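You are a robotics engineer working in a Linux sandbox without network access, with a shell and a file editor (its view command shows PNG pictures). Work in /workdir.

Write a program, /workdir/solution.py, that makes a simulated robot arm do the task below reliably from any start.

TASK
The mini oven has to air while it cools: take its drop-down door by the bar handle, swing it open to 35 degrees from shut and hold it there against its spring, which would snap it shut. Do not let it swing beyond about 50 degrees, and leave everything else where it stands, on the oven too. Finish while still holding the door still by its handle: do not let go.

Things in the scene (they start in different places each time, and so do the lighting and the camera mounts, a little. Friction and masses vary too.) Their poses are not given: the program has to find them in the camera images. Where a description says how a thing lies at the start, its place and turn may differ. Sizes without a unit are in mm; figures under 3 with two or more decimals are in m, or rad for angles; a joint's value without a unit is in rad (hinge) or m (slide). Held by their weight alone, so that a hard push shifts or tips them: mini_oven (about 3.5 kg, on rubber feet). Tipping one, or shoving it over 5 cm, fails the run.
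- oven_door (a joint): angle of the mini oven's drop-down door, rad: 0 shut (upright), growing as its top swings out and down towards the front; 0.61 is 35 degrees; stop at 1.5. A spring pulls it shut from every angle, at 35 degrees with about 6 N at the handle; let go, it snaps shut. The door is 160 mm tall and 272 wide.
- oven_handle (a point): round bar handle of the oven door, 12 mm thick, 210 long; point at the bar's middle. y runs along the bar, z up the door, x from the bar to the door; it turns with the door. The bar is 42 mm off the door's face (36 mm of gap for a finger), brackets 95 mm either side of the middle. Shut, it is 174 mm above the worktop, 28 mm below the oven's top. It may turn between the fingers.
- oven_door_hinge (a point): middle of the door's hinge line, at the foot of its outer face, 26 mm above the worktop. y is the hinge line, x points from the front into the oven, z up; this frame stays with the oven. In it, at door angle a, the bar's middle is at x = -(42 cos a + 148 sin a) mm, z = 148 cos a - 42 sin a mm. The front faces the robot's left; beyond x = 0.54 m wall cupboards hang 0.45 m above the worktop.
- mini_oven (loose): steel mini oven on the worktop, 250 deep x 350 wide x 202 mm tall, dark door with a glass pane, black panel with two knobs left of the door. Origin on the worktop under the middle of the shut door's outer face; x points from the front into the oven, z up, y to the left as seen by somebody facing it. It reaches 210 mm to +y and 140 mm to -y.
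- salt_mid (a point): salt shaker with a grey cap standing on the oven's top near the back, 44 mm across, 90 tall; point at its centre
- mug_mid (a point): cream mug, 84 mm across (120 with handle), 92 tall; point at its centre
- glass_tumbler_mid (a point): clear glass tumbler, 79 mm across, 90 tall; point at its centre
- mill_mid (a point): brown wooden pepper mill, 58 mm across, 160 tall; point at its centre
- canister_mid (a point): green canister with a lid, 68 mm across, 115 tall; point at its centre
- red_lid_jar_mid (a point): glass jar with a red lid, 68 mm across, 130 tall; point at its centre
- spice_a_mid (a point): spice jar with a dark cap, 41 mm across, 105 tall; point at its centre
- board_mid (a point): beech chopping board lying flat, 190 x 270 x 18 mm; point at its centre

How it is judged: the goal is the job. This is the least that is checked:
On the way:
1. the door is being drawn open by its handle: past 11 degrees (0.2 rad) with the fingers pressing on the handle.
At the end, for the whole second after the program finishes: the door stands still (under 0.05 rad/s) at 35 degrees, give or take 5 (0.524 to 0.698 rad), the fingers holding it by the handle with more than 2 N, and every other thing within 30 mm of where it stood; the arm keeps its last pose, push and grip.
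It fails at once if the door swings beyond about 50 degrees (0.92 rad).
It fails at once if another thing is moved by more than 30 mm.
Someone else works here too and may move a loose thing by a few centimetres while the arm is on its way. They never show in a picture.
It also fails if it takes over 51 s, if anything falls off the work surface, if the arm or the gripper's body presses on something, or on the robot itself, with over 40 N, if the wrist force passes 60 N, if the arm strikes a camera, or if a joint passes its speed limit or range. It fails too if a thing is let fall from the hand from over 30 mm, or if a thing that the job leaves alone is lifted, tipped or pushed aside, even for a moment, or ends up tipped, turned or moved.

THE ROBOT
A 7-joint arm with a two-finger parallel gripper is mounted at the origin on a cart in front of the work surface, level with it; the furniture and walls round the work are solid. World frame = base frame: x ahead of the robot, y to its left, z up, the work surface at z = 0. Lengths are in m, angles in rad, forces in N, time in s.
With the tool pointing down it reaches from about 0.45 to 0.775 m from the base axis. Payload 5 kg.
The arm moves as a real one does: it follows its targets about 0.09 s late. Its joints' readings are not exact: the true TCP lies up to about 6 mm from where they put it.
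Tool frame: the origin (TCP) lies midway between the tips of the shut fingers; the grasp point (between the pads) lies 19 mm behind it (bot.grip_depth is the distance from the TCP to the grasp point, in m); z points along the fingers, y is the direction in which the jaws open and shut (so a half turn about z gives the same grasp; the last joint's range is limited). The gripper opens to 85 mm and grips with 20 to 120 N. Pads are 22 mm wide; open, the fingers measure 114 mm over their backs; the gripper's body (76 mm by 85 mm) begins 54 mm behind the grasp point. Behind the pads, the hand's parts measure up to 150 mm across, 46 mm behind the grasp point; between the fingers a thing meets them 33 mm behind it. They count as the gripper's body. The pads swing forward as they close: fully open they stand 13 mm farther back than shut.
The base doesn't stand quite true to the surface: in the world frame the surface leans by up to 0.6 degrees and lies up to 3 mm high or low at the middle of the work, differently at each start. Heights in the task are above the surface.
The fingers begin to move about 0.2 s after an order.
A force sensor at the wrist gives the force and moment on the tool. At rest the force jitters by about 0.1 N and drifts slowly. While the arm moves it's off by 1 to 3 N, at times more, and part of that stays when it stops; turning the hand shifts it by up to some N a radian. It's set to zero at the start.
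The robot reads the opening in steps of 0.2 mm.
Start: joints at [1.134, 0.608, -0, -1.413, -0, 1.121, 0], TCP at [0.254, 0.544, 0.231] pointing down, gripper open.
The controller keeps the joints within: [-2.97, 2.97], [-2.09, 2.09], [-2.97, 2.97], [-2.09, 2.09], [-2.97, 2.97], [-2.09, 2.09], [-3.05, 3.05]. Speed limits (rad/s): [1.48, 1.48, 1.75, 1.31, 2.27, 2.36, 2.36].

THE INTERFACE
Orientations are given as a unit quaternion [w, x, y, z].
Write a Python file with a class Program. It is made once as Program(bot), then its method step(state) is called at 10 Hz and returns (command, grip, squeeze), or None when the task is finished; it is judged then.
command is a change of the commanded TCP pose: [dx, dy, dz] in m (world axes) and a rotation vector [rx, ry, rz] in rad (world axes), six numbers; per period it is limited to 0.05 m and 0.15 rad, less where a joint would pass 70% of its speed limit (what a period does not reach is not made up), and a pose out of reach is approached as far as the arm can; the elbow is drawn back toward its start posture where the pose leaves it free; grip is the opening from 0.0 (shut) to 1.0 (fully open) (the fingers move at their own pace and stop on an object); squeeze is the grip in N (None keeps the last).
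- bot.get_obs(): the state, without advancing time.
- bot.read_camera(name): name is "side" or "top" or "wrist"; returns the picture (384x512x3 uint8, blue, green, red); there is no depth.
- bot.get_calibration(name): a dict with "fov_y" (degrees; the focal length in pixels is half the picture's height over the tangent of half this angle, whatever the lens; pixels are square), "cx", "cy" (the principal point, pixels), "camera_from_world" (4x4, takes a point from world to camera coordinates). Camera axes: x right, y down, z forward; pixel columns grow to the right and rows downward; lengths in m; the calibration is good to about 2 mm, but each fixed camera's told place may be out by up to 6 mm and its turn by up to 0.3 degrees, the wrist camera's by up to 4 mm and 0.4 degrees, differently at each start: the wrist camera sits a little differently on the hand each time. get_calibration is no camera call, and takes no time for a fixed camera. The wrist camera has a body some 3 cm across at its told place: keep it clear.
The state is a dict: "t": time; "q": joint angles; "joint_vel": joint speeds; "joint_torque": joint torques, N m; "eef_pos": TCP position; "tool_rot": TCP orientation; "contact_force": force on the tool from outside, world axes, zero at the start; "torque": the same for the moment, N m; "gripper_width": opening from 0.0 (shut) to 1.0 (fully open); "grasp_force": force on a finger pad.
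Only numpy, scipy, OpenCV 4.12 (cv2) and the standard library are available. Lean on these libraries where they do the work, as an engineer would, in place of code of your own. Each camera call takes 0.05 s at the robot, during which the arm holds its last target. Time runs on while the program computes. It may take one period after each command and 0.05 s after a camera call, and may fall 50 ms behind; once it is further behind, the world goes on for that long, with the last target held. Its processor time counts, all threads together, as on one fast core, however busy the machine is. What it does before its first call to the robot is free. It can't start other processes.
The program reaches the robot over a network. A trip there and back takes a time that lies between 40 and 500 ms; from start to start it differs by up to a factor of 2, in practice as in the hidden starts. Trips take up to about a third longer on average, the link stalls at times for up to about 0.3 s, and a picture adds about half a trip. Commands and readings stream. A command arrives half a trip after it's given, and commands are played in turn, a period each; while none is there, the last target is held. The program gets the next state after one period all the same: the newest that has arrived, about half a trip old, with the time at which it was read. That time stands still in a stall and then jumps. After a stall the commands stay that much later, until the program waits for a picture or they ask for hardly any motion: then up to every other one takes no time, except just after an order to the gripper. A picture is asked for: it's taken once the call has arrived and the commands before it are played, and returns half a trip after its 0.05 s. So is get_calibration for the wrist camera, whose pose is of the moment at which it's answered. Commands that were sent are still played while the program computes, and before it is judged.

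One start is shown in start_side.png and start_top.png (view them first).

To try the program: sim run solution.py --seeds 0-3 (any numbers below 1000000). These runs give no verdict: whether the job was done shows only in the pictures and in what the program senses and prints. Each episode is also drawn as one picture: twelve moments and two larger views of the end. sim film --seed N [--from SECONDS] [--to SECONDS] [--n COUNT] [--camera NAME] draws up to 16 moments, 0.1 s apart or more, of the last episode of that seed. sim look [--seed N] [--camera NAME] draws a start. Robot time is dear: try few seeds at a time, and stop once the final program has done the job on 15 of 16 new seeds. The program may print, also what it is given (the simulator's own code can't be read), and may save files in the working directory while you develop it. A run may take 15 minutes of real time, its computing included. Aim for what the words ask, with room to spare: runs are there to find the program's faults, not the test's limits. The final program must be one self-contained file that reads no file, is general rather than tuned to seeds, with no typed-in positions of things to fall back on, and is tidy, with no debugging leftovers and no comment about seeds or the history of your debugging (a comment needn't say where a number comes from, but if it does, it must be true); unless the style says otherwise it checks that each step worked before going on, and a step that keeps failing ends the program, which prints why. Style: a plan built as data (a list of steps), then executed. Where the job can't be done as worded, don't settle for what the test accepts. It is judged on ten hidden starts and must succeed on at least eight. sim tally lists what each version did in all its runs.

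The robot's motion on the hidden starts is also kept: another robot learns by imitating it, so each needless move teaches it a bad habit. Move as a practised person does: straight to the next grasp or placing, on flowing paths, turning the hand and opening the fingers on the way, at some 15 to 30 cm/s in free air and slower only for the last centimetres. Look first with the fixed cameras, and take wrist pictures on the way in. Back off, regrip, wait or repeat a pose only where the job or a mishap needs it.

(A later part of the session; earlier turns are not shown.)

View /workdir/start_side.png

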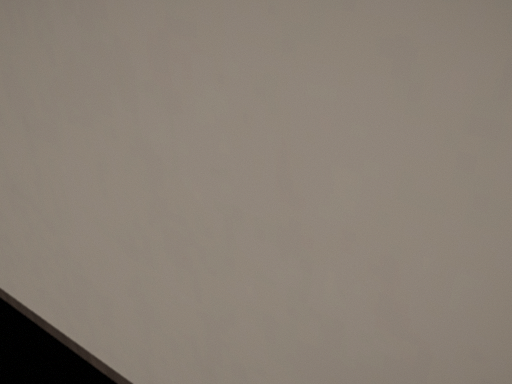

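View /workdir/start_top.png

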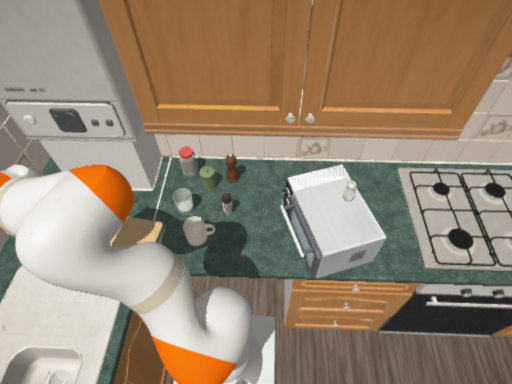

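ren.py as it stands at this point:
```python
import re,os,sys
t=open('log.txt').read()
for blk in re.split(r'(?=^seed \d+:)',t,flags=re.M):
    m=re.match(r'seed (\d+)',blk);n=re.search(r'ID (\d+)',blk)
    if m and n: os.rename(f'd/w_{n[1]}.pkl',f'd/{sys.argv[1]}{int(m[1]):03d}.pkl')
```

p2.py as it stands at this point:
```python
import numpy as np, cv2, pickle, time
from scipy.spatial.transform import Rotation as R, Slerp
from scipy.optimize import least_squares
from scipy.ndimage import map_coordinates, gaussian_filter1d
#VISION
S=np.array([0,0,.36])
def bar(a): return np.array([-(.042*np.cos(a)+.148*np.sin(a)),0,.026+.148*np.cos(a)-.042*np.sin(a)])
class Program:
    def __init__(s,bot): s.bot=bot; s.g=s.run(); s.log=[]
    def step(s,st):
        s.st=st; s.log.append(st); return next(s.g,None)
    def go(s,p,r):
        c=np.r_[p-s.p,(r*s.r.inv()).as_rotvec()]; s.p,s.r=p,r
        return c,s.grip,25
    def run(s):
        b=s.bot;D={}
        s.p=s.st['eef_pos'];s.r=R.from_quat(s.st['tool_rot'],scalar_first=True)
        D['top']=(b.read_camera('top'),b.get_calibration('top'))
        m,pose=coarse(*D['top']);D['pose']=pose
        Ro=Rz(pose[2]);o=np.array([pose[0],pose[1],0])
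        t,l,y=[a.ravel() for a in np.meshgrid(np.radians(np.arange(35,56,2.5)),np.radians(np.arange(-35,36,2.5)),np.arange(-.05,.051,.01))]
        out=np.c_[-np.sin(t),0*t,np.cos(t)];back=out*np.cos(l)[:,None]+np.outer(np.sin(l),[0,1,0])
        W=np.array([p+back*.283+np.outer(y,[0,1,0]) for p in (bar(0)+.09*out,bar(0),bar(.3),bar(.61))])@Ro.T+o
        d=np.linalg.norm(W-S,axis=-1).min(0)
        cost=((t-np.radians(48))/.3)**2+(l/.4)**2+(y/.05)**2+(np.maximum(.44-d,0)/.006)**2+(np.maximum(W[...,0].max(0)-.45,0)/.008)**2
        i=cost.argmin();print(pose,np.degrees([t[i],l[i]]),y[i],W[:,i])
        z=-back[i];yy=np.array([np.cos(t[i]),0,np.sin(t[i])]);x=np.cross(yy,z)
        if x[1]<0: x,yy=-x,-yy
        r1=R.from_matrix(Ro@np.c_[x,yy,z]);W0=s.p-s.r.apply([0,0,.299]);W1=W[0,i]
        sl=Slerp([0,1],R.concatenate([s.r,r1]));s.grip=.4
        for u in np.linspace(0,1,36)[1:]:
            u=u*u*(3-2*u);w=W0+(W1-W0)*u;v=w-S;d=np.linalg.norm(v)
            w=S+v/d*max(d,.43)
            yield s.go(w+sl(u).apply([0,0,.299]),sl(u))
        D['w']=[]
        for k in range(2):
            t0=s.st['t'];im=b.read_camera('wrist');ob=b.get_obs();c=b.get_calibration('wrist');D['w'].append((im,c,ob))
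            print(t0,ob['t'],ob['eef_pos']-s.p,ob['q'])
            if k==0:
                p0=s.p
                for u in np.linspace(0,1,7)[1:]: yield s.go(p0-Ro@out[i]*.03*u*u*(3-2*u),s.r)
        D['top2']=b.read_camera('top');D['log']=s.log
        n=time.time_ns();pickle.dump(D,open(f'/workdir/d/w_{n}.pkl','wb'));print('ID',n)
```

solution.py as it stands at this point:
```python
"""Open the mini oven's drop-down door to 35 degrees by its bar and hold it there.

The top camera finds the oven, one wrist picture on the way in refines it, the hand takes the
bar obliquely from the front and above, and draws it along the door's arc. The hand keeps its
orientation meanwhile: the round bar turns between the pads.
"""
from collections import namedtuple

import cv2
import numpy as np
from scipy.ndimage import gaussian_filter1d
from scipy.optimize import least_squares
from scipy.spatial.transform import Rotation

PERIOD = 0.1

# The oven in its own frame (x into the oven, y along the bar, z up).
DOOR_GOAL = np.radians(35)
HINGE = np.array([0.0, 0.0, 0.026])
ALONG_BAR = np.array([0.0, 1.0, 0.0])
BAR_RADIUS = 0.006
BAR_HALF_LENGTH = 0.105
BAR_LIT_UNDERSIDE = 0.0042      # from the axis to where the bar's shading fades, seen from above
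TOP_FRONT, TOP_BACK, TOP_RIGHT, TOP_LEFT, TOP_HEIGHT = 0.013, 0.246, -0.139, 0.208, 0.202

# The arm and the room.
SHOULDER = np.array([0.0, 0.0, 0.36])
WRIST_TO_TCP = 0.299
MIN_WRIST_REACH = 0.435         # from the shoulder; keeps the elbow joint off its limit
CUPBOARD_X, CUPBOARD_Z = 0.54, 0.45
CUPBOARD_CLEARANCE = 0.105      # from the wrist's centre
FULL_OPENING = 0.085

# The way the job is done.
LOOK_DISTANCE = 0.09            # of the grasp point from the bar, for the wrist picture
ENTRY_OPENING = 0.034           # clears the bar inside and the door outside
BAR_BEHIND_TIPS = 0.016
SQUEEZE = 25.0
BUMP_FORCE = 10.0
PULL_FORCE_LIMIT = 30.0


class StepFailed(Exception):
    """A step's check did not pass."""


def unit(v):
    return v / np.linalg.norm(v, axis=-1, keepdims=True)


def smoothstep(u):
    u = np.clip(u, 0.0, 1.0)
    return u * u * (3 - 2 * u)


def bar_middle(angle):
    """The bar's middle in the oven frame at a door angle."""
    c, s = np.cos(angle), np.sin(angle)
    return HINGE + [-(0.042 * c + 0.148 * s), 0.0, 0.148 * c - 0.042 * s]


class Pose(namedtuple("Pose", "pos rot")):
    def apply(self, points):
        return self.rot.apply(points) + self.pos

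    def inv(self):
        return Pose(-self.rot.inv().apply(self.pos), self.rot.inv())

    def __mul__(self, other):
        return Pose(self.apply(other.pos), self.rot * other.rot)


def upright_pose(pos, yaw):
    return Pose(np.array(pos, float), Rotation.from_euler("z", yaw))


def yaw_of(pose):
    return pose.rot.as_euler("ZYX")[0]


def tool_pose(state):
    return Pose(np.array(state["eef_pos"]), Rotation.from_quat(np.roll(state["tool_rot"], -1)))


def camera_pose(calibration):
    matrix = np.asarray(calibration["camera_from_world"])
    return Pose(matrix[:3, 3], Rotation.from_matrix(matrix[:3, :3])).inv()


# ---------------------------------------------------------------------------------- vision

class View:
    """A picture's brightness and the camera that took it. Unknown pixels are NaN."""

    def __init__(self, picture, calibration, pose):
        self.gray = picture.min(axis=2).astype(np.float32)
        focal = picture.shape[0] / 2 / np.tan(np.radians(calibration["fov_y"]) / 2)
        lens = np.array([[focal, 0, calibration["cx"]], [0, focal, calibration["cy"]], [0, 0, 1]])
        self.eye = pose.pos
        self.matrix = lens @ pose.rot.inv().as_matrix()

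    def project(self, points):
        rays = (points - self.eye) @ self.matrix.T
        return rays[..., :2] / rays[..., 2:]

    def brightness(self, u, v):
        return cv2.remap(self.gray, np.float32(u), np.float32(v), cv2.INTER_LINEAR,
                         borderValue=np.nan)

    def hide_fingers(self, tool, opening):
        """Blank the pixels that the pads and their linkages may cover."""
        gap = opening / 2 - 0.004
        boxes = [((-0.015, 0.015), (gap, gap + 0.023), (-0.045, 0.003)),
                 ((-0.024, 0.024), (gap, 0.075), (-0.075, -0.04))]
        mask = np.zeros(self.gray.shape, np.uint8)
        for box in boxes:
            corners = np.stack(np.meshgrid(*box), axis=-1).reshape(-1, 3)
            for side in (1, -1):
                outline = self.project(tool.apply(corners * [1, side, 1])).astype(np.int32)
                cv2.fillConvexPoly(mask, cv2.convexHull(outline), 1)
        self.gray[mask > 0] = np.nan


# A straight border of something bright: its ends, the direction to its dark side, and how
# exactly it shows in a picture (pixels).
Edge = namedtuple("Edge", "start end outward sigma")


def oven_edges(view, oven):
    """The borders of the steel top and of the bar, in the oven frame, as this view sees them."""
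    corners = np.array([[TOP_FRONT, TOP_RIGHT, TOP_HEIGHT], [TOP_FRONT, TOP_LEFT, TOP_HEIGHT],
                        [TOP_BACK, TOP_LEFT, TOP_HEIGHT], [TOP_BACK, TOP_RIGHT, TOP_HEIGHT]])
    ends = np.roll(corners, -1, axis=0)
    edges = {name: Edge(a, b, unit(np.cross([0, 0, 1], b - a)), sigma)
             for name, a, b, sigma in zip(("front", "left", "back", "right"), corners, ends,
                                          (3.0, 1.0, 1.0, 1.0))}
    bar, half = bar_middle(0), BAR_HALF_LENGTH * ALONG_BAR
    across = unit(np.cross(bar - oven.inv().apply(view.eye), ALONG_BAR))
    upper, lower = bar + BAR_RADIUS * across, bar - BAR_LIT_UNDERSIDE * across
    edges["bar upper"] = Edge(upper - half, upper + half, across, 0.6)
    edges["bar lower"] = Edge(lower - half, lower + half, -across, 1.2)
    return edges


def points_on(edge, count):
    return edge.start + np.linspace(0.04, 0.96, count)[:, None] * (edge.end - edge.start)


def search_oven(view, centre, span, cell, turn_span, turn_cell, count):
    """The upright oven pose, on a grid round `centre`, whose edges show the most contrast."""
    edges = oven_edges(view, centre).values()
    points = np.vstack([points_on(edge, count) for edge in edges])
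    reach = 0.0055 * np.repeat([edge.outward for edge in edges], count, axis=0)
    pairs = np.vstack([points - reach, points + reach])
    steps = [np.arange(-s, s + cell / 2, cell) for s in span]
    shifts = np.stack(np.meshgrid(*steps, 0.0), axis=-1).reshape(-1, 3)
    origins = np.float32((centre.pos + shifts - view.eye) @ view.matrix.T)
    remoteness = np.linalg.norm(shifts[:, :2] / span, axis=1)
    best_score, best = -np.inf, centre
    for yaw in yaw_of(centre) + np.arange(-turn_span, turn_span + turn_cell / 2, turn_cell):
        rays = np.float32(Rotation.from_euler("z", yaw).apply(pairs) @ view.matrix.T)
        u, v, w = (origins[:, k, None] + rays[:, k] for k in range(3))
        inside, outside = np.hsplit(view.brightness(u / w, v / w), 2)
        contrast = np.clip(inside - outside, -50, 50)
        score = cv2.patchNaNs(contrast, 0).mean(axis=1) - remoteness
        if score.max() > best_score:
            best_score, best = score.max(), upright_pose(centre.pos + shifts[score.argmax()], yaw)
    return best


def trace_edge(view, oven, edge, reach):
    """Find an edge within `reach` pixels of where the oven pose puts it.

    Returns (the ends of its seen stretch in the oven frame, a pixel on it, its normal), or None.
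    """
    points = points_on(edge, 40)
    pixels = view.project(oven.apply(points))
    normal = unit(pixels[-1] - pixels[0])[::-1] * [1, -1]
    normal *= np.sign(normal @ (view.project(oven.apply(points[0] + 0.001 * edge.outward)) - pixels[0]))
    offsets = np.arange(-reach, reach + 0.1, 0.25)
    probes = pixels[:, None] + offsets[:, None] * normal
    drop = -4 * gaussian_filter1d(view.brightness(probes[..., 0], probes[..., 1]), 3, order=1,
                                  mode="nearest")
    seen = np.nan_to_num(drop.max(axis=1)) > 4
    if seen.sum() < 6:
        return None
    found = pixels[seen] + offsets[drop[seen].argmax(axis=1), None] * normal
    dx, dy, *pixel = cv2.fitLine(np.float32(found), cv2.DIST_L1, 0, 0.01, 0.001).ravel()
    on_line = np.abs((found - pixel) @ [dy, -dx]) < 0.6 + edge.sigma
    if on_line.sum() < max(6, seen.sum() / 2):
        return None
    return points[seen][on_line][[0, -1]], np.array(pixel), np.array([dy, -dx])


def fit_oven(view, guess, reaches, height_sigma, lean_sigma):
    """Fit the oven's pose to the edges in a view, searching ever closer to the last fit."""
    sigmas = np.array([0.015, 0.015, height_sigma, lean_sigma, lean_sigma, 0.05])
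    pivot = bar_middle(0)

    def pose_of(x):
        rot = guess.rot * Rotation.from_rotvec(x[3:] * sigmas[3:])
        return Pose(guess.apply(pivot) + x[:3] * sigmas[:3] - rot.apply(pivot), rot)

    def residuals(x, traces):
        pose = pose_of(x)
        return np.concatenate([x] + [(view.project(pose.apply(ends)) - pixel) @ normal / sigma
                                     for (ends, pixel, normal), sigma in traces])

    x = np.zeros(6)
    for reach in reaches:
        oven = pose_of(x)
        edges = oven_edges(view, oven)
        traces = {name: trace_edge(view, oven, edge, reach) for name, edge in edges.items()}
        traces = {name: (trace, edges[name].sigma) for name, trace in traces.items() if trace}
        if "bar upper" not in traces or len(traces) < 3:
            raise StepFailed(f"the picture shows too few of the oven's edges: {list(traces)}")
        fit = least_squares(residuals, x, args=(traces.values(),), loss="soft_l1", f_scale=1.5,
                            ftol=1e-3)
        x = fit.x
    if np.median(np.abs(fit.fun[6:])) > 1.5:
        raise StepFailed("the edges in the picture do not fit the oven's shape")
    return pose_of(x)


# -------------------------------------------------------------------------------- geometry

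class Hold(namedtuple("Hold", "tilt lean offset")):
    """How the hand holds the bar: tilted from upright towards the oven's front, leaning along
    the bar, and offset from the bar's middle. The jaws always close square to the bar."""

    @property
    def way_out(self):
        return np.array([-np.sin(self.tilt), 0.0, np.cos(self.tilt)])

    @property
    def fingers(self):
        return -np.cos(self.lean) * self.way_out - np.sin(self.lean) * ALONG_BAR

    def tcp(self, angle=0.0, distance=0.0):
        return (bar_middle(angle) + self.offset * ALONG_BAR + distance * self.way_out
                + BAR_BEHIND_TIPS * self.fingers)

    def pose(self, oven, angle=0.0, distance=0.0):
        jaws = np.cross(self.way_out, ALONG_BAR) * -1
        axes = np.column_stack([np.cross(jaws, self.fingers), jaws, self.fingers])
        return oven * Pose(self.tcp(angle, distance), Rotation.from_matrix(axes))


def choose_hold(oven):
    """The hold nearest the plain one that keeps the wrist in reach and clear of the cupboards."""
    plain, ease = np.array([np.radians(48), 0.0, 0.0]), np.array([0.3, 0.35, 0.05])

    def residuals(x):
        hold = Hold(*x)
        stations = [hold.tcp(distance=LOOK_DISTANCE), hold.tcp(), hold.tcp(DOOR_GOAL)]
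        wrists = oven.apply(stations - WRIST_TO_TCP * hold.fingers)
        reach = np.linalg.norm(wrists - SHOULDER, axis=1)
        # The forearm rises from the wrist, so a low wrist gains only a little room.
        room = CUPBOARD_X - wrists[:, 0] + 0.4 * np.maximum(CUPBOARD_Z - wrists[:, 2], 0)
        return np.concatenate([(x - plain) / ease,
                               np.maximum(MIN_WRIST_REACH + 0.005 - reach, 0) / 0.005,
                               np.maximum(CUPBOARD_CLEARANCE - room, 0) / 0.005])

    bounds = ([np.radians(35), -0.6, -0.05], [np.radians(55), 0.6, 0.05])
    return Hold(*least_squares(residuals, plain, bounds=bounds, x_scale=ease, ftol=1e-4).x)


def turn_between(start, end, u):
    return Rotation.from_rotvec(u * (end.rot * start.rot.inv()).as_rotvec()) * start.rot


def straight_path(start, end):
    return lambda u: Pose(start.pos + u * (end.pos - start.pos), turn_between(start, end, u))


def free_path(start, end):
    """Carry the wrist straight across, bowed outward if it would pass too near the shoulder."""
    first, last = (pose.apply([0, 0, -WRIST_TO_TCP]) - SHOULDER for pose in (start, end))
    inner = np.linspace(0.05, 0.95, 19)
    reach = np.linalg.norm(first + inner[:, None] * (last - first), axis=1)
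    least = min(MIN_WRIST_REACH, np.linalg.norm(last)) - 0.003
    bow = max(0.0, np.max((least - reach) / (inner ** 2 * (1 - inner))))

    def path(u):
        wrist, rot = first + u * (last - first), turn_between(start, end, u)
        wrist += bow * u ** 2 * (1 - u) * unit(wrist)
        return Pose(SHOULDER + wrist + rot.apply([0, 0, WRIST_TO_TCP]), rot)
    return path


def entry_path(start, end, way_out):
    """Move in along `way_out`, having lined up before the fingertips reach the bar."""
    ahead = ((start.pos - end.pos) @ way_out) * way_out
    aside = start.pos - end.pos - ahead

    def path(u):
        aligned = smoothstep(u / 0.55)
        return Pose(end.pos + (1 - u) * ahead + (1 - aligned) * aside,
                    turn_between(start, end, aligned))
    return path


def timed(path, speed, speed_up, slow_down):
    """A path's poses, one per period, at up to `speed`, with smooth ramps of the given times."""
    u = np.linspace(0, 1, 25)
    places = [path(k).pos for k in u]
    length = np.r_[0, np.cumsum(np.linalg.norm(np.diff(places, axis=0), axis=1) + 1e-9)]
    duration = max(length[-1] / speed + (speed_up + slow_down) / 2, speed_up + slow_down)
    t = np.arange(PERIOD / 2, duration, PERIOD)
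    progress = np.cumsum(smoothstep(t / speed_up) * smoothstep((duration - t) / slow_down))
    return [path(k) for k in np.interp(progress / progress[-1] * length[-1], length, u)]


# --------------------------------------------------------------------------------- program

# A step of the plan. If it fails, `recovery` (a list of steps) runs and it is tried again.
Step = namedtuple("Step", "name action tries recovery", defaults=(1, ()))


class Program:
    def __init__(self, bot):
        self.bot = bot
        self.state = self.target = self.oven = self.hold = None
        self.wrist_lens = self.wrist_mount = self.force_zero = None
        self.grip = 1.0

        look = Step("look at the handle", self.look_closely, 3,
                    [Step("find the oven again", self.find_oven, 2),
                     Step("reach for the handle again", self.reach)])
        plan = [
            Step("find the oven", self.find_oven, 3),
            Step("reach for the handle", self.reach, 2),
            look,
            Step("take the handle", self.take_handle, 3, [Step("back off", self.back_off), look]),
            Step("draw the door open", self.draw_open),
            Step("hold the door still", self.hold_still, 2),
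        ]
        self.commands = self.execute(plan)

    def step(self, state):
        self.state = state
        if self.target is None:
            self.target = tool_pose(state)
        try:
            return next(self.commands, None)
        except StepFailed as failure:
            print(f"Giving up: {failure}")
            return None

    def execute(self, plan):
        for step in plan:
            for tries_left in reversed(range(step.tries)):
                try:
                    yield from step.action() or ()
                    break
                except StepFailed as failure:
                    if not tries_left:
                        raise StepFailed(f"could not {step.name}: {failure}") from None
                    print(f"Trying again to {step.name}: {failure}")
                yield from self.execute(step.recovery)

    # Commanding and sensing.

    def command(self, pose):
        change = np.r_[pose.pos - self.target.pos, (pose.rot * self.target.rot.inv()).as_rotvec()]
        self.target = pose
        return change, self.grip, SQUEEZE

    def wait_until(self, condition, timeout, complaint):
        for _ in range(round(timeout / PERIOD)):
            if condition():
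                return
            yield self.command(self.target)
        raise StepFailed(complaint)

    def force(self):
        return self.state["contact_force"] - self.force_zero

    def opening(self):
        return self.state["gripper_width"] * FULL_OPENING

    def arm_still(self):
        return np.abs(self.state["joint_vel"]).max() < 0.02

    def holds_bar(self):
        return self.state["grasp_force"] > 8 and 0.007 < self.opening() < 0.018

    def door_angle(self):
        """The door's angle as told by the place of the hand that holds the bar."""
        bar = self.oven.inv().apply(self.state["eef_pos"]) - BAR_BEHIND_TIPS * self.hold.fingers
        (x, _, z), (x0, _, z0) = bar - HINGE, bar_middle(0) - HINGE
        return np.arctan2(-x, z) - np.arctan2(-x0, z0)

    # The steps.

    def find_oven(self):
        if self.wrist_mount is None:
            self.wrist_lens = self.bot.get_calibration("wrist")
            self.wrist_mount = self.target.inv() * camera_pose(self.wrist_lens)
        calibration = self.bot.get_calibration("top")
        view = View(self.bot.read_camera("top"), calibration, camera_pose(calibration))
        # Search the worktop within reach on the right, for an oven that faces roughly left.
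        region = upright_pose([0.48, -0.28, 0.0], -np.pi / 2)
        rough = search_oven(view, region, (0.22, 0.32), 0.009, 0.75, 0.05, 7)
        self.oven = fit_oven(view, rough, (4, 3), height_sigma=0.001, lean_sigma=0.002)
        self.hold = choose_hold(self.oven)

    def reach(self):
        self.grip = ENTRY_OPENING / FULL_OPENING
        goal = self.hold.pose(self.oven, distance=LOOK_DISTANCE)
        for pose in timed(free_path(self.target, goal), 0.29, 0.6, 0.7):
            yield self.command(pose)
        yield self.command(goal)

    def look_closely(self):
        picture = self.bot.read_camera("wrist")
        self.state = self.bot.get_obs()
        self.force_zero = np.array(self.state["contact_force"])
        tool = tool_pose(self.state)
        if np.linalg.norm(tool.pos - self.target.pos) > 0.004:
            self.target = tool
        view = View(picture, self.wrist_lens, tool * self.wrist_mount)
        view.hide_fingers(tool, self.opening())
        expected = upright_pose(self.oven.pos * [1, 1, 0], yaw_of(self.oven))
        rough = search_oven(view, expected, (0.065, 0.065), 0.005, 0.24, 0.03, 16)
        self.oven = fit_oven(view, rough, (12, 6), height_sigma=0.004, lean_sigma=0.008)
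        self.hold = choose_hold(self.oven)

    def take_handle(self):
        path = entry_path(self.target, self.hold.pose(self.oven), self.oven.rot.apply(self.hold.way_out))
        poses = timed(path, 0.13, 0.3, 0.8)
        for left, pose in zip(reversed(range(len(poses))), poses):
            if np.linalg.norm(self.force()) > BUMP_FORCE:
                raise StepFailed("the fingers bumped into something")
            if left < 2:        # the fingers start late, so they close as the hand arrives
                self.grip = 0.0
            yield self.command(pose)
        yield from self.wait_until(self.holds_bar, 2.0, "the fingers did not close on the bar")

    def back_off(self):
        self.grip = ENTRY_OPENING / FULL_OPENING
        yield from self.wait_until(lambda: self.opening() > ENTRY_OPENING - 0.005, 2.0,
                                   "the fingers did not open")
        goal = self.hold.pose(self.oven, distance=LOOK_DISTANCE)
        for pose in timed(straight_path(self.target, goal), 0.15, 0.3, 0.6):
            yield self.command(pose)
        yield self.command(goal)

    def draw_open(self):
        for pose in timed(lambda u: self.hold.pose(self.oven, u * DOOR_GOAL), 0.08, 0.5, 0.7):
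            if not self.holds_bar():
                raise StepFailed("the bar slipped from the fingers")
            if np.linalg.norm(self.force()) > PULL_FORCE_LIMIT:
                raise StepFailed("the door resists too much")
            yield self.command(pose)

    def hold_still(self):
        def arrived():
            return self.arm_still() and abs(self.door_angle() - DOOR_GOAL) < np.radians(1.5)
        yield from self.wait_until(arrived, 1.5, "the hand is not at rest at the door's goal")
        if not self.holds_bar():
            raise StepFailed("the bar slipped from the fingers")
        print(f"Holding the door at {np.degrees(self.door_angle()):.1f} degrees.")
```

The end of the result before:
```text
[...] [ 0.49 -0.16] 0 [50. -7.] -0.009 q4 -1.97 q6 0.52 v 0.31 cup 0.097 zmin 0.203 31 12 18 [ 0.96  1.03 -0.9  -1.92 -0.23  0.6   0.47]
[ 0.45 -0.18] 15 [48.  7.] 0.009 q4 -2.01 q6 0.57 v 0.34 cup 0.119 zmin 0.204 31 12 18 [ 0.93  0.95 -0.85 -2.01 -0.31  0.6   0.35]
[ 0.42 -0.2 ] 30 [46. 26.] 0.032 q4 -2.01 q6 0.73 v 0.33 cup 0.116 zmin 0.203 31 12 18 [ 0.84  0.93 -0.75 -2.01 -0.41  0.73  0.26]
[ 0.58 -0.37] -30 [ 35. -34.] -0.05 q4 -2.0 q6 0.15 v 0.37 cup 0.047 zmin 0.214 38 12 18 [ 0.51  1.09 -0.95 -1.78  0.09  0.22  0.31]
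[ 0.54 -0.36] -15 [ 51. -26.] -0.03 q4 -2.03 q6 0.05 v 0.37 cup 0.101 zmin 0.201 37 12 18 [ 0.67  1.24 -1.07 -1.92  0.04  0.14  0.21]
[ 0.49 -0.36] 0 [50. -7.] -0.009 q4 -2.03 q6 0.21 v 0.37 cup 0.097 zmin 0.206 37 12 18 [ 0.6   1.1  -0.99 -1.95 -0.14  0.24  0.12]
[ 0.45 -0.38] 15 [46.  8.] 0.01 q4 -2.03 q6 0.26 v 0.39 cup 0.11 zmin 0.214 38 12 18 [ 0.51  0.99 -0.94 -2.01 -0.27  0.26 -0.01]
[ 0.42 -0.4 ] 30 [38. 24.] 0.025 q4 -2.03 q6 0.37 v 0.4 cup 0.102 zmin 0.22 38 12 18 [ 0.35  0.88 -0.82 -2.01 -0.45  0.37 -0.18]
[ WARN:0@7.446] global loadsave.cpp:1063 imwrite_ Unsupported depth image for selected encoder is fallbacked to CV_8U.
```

```bash
cd /workdir; sed -i 's/bounds = (\[np.radians(35), -0.6, -0.05\]/bounds = ([np.radians(32), -0.7, -0.06]/; s/jaws = np.cross(self.way_out, ALONG_BAR) \* -1/jaws = np.cross(ALONG_BAR, self.way_out)/' solution.py
cat > dbg.py <<'E'

import pickle, time
_P = Program
class Spy:
    def __init__(s,b,D): s.b=b;s.D=D
    def __getattr__(s,k): return getattr(s.b,k)
    def read_camera(s,n):
        im=s.b.read_camera(n);s.D['pics'].append((n,im));return im
class Program(_P):
    def __init__(s,bot):
        s.D={'pics':[],'log':[],'ovens':[]};_P.__init__(s,Spy(bot,s.D))
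    def step(s,st):
        r=_P.step(s,st);D=s.D
        if s.oven is not None and (not D['ovens'] or D['ovens'][-1][0] is not s.oven.pos): D['ovens'].append((s.oven.pos,s.oven.rot.as_matrix(),tuple(s.hold)))
        D['log'].append((st,s.target.pos,s.grip,s.force_zero))
        if r is None:
            s.bot.read_camera('top');s.bot.read_camera('wrist');D['ctop']=s.bot.get_calibration('top');D['cw']=s.bot.get_calibration('wrist');D['end']=s.bot.get_obs()
            n=time.time_ns();pickle.dump(D,open(f'/workdir/d/w_{n}.pkl','wb'));print('ID',n)
        return r
E
cat > an.py <<'E'
from solution import *
import pickle,sys
np.set_printoptions(precision=1,suppress=True,linewidth=190)
def topfit(D,im,guess):
    v=View(im,D['ctop'],camera_pose(D['ctop']));E=oven_edges(v,guess)
    tr=[trace_edge(v,guess,E[k],4) for k in ('front','left','back','right')];tr=[t for t in tr if t]
    f=lambda x:upright_pose([x[0],x[1],0],x[2])
    r=least_squares(lambda x:np.concatenate([(v.project(f(x).apply(e))-p)@n for e,p,n in tr]+[(x[:2]-guess.pos[:2])*5]),[*guess.pos[:2],yaw_of(guess)])
    return v,f(r.x)
def barang(v,o,angs):
    y=np.linspace(-.1,.1,80)[:,None]*ALONG_BAR;sc=[]
    for a in angs:
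        g=[v.brightness(*v.project(o.apply(bar_middle(a)+y+[d,0,0])).T[:,None]) for d in (0,-.009,.009)]
        sc.append(np.clip(g[0]-np.maximum(g[1],g[2]),0,None).mean())
    sc=np.array(sc);i=sc.argmax();w=np.clip(sc-.6*sc[i],0,None)*(abs(angs-angs[i])<.12)
    return np.degrees((w*angs).sum()/w.sum())
ims=[]
for s in sys.argv[2:]:
    D=pickle.load(open(f'd/r{int(s):03d}.pkl','rb'));O=[Pose(p,Rotation.from_matrix(m)) for p,m,h in D['ovens']];h=Hold(*D['ovens'][-1][2])
    v0,o0=topfit(D,D['pics'][0][1],O[0]);b=O[0].inv().apply(O[-1].apply(bar_middle(0)))-bar_middle(0)
    v1=View(D['pics'][-2][1],D['ctop'],camera_pose(D['ctop']))
    g=o0 if np.linalg.norm(b)<.016 else search_oven(v1,o0,(.06,.06),.003,.2,.02,16)
    v1,o1=topfit(D,D['pics'][-2][1],g)
    a0=barang(v0,o0,np.radians(np.arange(-10,10,.2)));a1=barang(v1,o1,np.radians(np.arange(15,55,.2)))
    T=h.pose(O[-1]).rot;L=[l for l in D['log'] if l[3] is not None];F=np.array([T.inv().apply(l[0]['contact_force']-l[3]) for l in L]+[np.zeros(3)])
    print(f"seed {s} bar",O[-1].apply(bar_middle(0))*1e3,'yaw %.0f'%(np.degrees(yaw_of(O[-1]))+90),'hold',np.r_[np.degrees(h[:2]),h[2]*1e3],'wrist-top',b*1e3,'oven moved',(o1.pos-o0.pos)[:2]*1e3,'%.1fdeg'%np.degrees(yaw_of(o1)-yaw_of(o0)),'DOOR %.1f (shut %.1f)'%(a1,a0),'Fmax',abs(F).max(0),'Fend',F[-2])
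    if sys.argv[1]=='v':
        for l,f in zip(L,F): st=l[0];print('  %.2f'%st['t'],'err',T.inv().apply(l[1]-st['eef_pos'])*1e3,'F',f,'w %.1f g %.1f'%(st['gripper_width']*85,st['grasp_force']),'jv %.3f'%abs(st['joint_vel']).max(),l[2])
    ims.append(np.hstack([D['pics'][-3][1],D['pics'][-1][1],cv2.resize(D['pics'][-2][1][130:322,200:456],None,fx=2,fy=2)]))
m=np.vstack(ims) if len(ims)<5 else cv2.resize(np.vstack([np.hstack([ims[i],ims[(i+1)%len(ims)]]) for i in range(0,len(ims),2)]),None,fx=.6,fy=.6,interpolation=cv2.INTER_AREA)
cv2.imwrite('m.png',m)
E
cat > go.sh <<'E'
cat solution.py dbg.py > dev.py
sim run dev.py --seeds $1 > log.txt; grep -v -e ' ID ' -e 'printed:' log.txt; python3 ren.py r
E
bash go.sh 0-1; python3 an.py v 0 1
```

View /workdir/m.png

```text
seed 0: ran (9.7 s, 0.12 s of it while the program computed)
  peaks (forces smoothed over 0.04 s; joint_speed as a share of its limit): {'wrist_N': 27.11, 'joint_speed': 0.34}
    Holding the door at 34.8 degrees.
seed 1: ran (8.71 s, 0.18 s of it while the program computed)
  peaks (forces smoothed over 0.04 s; joint_speed as a share of its limit): {'wrist_N': 31.0, 'joint_speed': 0.34}
    Giving up: could not draw the door open: the door resists too much
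seed 0 drawn, picture: /workdir/pics/film_30_0.png
seed 1 drawn, picture: /workdir/pics/film_30_1.png
2 run
seed 0 bar [ 427.  -237.6  174.8] yaw 5 hold [47.9  5.8  7.4] wrist-top [ 2.4 -7.9  0.6] oven moved [-0.7 -0.2] 0.2deg DOOR 37.0 (shut 1.2) Fmax [ 3.6 16.9 20.9] Fend [ 0.3  8.6 -5.9]
  3.74 err [0.3 2.1 2.9] F [-0.1  0.8  1.2] w 34.1 g 0.0 jv 0.065 0.4
  4.10 err [0.3 0.1 7.4] F [-0.3  0.3  0.3] w 34.1 g 0.0 jv 0.002 0.4
  4.20 err [-0.4  0.8 19.3] F [-0.2  0.3 -0.3] w 34.1 g 0.0 jv 0.037 0.4
  4.31 err [-1.9  1.5 30.5] F [ 0.1 -0.2 -0.5] w 34.1 g 0.0 jv 0.096 0.4
  4.41 err [-2.6  2.  37.1] F [-0.3 -0.5 -1.6] w 34.1 g 0.0 jv 0.217 0.4
  4.50 err [-1.   1.6 39.4] F [0.2 0.  0. ] w 34.1 g 0.0 jv 0.254 0.4
  4.61 err [ 1.4  0.7 36.7] F [-0.3  0.1 -0.2] w 34.1 g 0.0 jv 0.274 0.4
  4.71 err [ 2.7  0.1 32.8] F [-0.4  1.1  0.3] w 34.1 g 0.0 jv 0.300 0.4
  4.80 err [ 2.7 -0.  28. ] F [-0.2  0.   0.8] w 34.1 g 0.0 jv 0.281 0.4
  4.91 err [ 2.2 -0.1 21.3] F [0.3 0.3 0.5] w 34.1 g 0.0 jv 0.174 0.4
  4.97 err [ 1.8 -0.  18.1] F [-0.   0.2  0.5] w 34.1 g 0.0 jv 0.195 0.4
  5.10 err [ 1.  -0.   9.4] F [-0.6 -0.1  1. ] w 34.1 g 0.0 jv 0.146 0.0
  5.20 err [ 0.5 -0.   4.3] F [-0.2  0.3  1.4] w 34.1 g 0.0 jv 0.086 0.0
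  5.31 err [ 0.2 -0.   1.3] F [ 0.4 -0.1  1.1] w 34.1 g 0.0 jv 0.052 0.0
  5.40 err [ 0.1 -0.   0.3] F [-0.1 -0.3  0.4] w 34.1 g 0.0 jv 0.028 0.0
  5.51 err [ 0. -0.  0.] F [-0.   0.3  0.3] w 28.2 g 0.0 jv 0.020 0.0
  5.59 err [ 0. -0. -0.] F [-0.3  0.1  0.3] w 15.7 g 0.0 jv 0.003 0.0
  5.71 err [-0.   0.1 -0.1] F [-0.7 -4.6  0.1] w 11.0 g 25.8 jv 0.003 0.0
  5.81 err [-0.1 -1.4 -1. ] F [-0.7 -5.1 -0. ] w 11.0 g 25.8 jv 0.002 0.0
  5.90 err [-0.3 -4.8 -3. ] F [-0.8 -4.5  0.3] w 11.0 g 25.8 jv 0.003 0.0
  6.01 err [ -0.6 -10.2  -5.9] F [ 0.4 -3.   2.9] w 11.0 g 25.6 jv 0.009 0.0
  6.09 err [ -0.9 -16.5  -8.9] F [ 3.6  0.4 11.2] w 11.0 g 24.9 jv 0.032 0.0
  6.21 err [ -1.  -20.8 -10.1] F [ 3.4  3.1 10.1] w 11.0 g 25.1 jv 0.078 0.0
  6.31 err [ -1.  -23.5 -10.1] F [2.5 6.6 5.1] w 11.0 g 25.5 jv 0.107 0.0
  6.41 err [ -1.  -24.9  -9.2] F [ 1.2 12.  -6. ] w 11.0 g 26.3 jv 0.131 0.0
  6.50 err [ -0.9 -26.2  -8.1] F [ -1.1  16.3 -16.3] w 11.0 g 27.2 jv 0.130 0.0
  6.61 err [ -0.7 -26.1  -6.5] F [ -1.9  16.9 -20.9] w 11.0 g 27.7 jv 0.136 0.0
  6.69 err [ -0.6 -27.6  -5.5] F [  0.2  13.  -12.7] w 11.0 g 27.1 jv 0.133 0.0
  6.81 err [ -0.4 -26.2  -3.8] F [ -0.6  11.9 -11.8] w 11.0 g 27.2 jv 0.148 0.0
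  6.91 err [ -0.3 -25.1  -2.5] F [-1.6 12.  -9.6] w 11.0 g 26.4 jv 0.142 0.0
  6.97 err [ -0.2 -25.   -1.7] F [-0.3 10.6 -8.5] w 11.0 g 27.0 jv 0.132 0.0
  7.11 err [ -0.1 -18.2  -0.4] F [-0.9  9.1 -9.7] w 11.0 g 27.2 jv 0.135 0.0
  7.21 err [  0.  -13.1   0.1] F [ -1.6   9.1 -13.1] w 11.0 g 27.5 jv 0.111 0.0
  7.29 err [ 0.  -9.   0.2] F [ -1.2   8.8 -10.3] w 11.0 g 27.4 jv 0.089 0.0
  7.40 err [ 0.1 -4.4  0.2] F [ -1.    8.7 -11. ] w 11.0 g 27.4 jv 0.068 0.0
  7.50 err [ 0.1 -1.9  0.1] F [ 0.3  8.3 -5.9] w 11.0 g 27.1 jv 0.037 0.0
  7.61 err [ 0.1 -0.8  0. ] F [ 0.4  8.3 -6.2] w 11.0 g 27.1 jv 0.025 0.0
  7.68 err [ 0.1 -0.5  0. ] F [ 0.3  8.6 -5.9] w 11.0 g 27.1 jv 0.019 0.0
seed 1 bar [ 421.4 -230.1  173.6] yaw 6 hold [47.4  7.6  9.8] wrist-top [  7.2 -15.8  -0.5] oven moved [-1.2 -1. ] 0.6deg DOOR 15.0 (shut 0.9) Fmax [ 1.3 20.6 24.4] Fend [ -0.2  20.6 -24.4]
  3.76 err [0.4 2.7 3.4] F [ 0.5 -0.4  1.1] w 34.1 g 0.0 jv 0.067 0.4
  4.26 err [0.2 0.2 7.4] F [ 0.  -0.1  0.2] w 34.1 g 0.0 jv 0.002 0.4
  4.35 err [-1.7  1.2 19.3] F [-0.3 -0.2 -0.4] w 34.1 g 0.0 jv 0.009 0.4
  4.44 err [-4.9  2.7 31.3] F [-0.   0.1  0.3] w 34.1 g 0.0 jv 0.051 0.4
  4.57 err [-7.4  3.7 39.1] F [ 0.8 -0.2 -1.4] w 34.1 g 0.0 jv 0.152 0.4
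  4.62 err [-6.3  3.7 46.7] F [ 1.1  0.2 -0.5] w 34.1 g 0.0 jv 0.196 0.4
  4.75 err [-1.8  2.2 43.7] F [ 0.6  0.2 -0.5] w 34.1 g 0.0 jv 0.239 0.4
  4.85 err [ 2.1  0.9 41. ] F [0.9 0.3 1.2] w 34.1 g 0.0 jv 0.212 0.4
  4.97 err [ 3.9  0.2 34.6] F [-0.2  0.6  0.9] w 34.1 g 0.0 jv 0.265 0.4
  5.04 err [ 3.9 -0.  30.8] F [-0.4 -0.1 -0.2] w 34.1 g 0.0 jv 0.284 0.4
  5.15 err [ 2.9 -0.  21.8] F [0.2 0.4 0.2] w 34.1 g 0.0 jv 0.249 0.4
  5.26 err [ 1.8 -0.  13.4] F [ 0.2 -0.9  0.7] w 34.1 g 0.0 jv 0.185 0.0
  5.37 err [ 0.9 -0.   6.6] F [0.1 0.2 0.7] w 34.1 g 0.0 jv 0.115 0.0
  5.46 err [ 0.4 -0.   2.9] F [0.2 0.  0.8] w 34.1 g 0.0 jv 0.073 0.0
  5.57 err [ 0.1 -0.   0.7] F [0.6 0.  0. ] w 34.1 g 0.0 jv 0.030 0.0
  5.64 err [ 0.1 -0.   0.2] F [ 0.1 -0.3  0.4] w 33.5 g 0.0 jv 0.009 0.0
  5.76 err [ 0. -0.  0.] F [-0.2 -0.2  0.2] w 17.1 g 0.0 jv 0.025 0.0
  5.87 err [ 0.  -0.9 -0. ] F [ -0.7  14.8 -13.8] w 11.0 g 26.0 jv 0.026 0.0
  5.97 err [-0.1 -2.4 -0.9] F [ -1.3  14.7 -13.8] w 11.0 g 26.0 jv 0.006 0.0
  6.05 err [-0.4 -5.9 -2.9] F [ -1.   14.6 -13.7] w 11.0 g 26.0 jv 0.003 0.0
  6.17 err [ -0.8 -11.3  -5.7] F [ -0.9  15.2 -13.2] w 11.0 g 26.0 jv 0.006 0.0
  6.26 err [ -1.2 -17.7  -8.7] F [ -0.7  15.1 -13.7] w 11.0 g 26.0 jv 0.027 0.0
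  6.33 err [ -1.5 -23.9 -11. ] F [ -0.2  15.7 -13.4] w 11.0 g 26.0 jv 0.057 0.0
  6.46 err [ -1.5 -26.4 -10.8] F [  0.7  17.2 -15.3] w 11.0 g 26.2 jv 0.106 0.0
  6.57 err [ -1.2 -20.   -7.5] F [ -0.2  20.6 -24.4] w 11.0 g 26.9 jv 0.118 0.0
```

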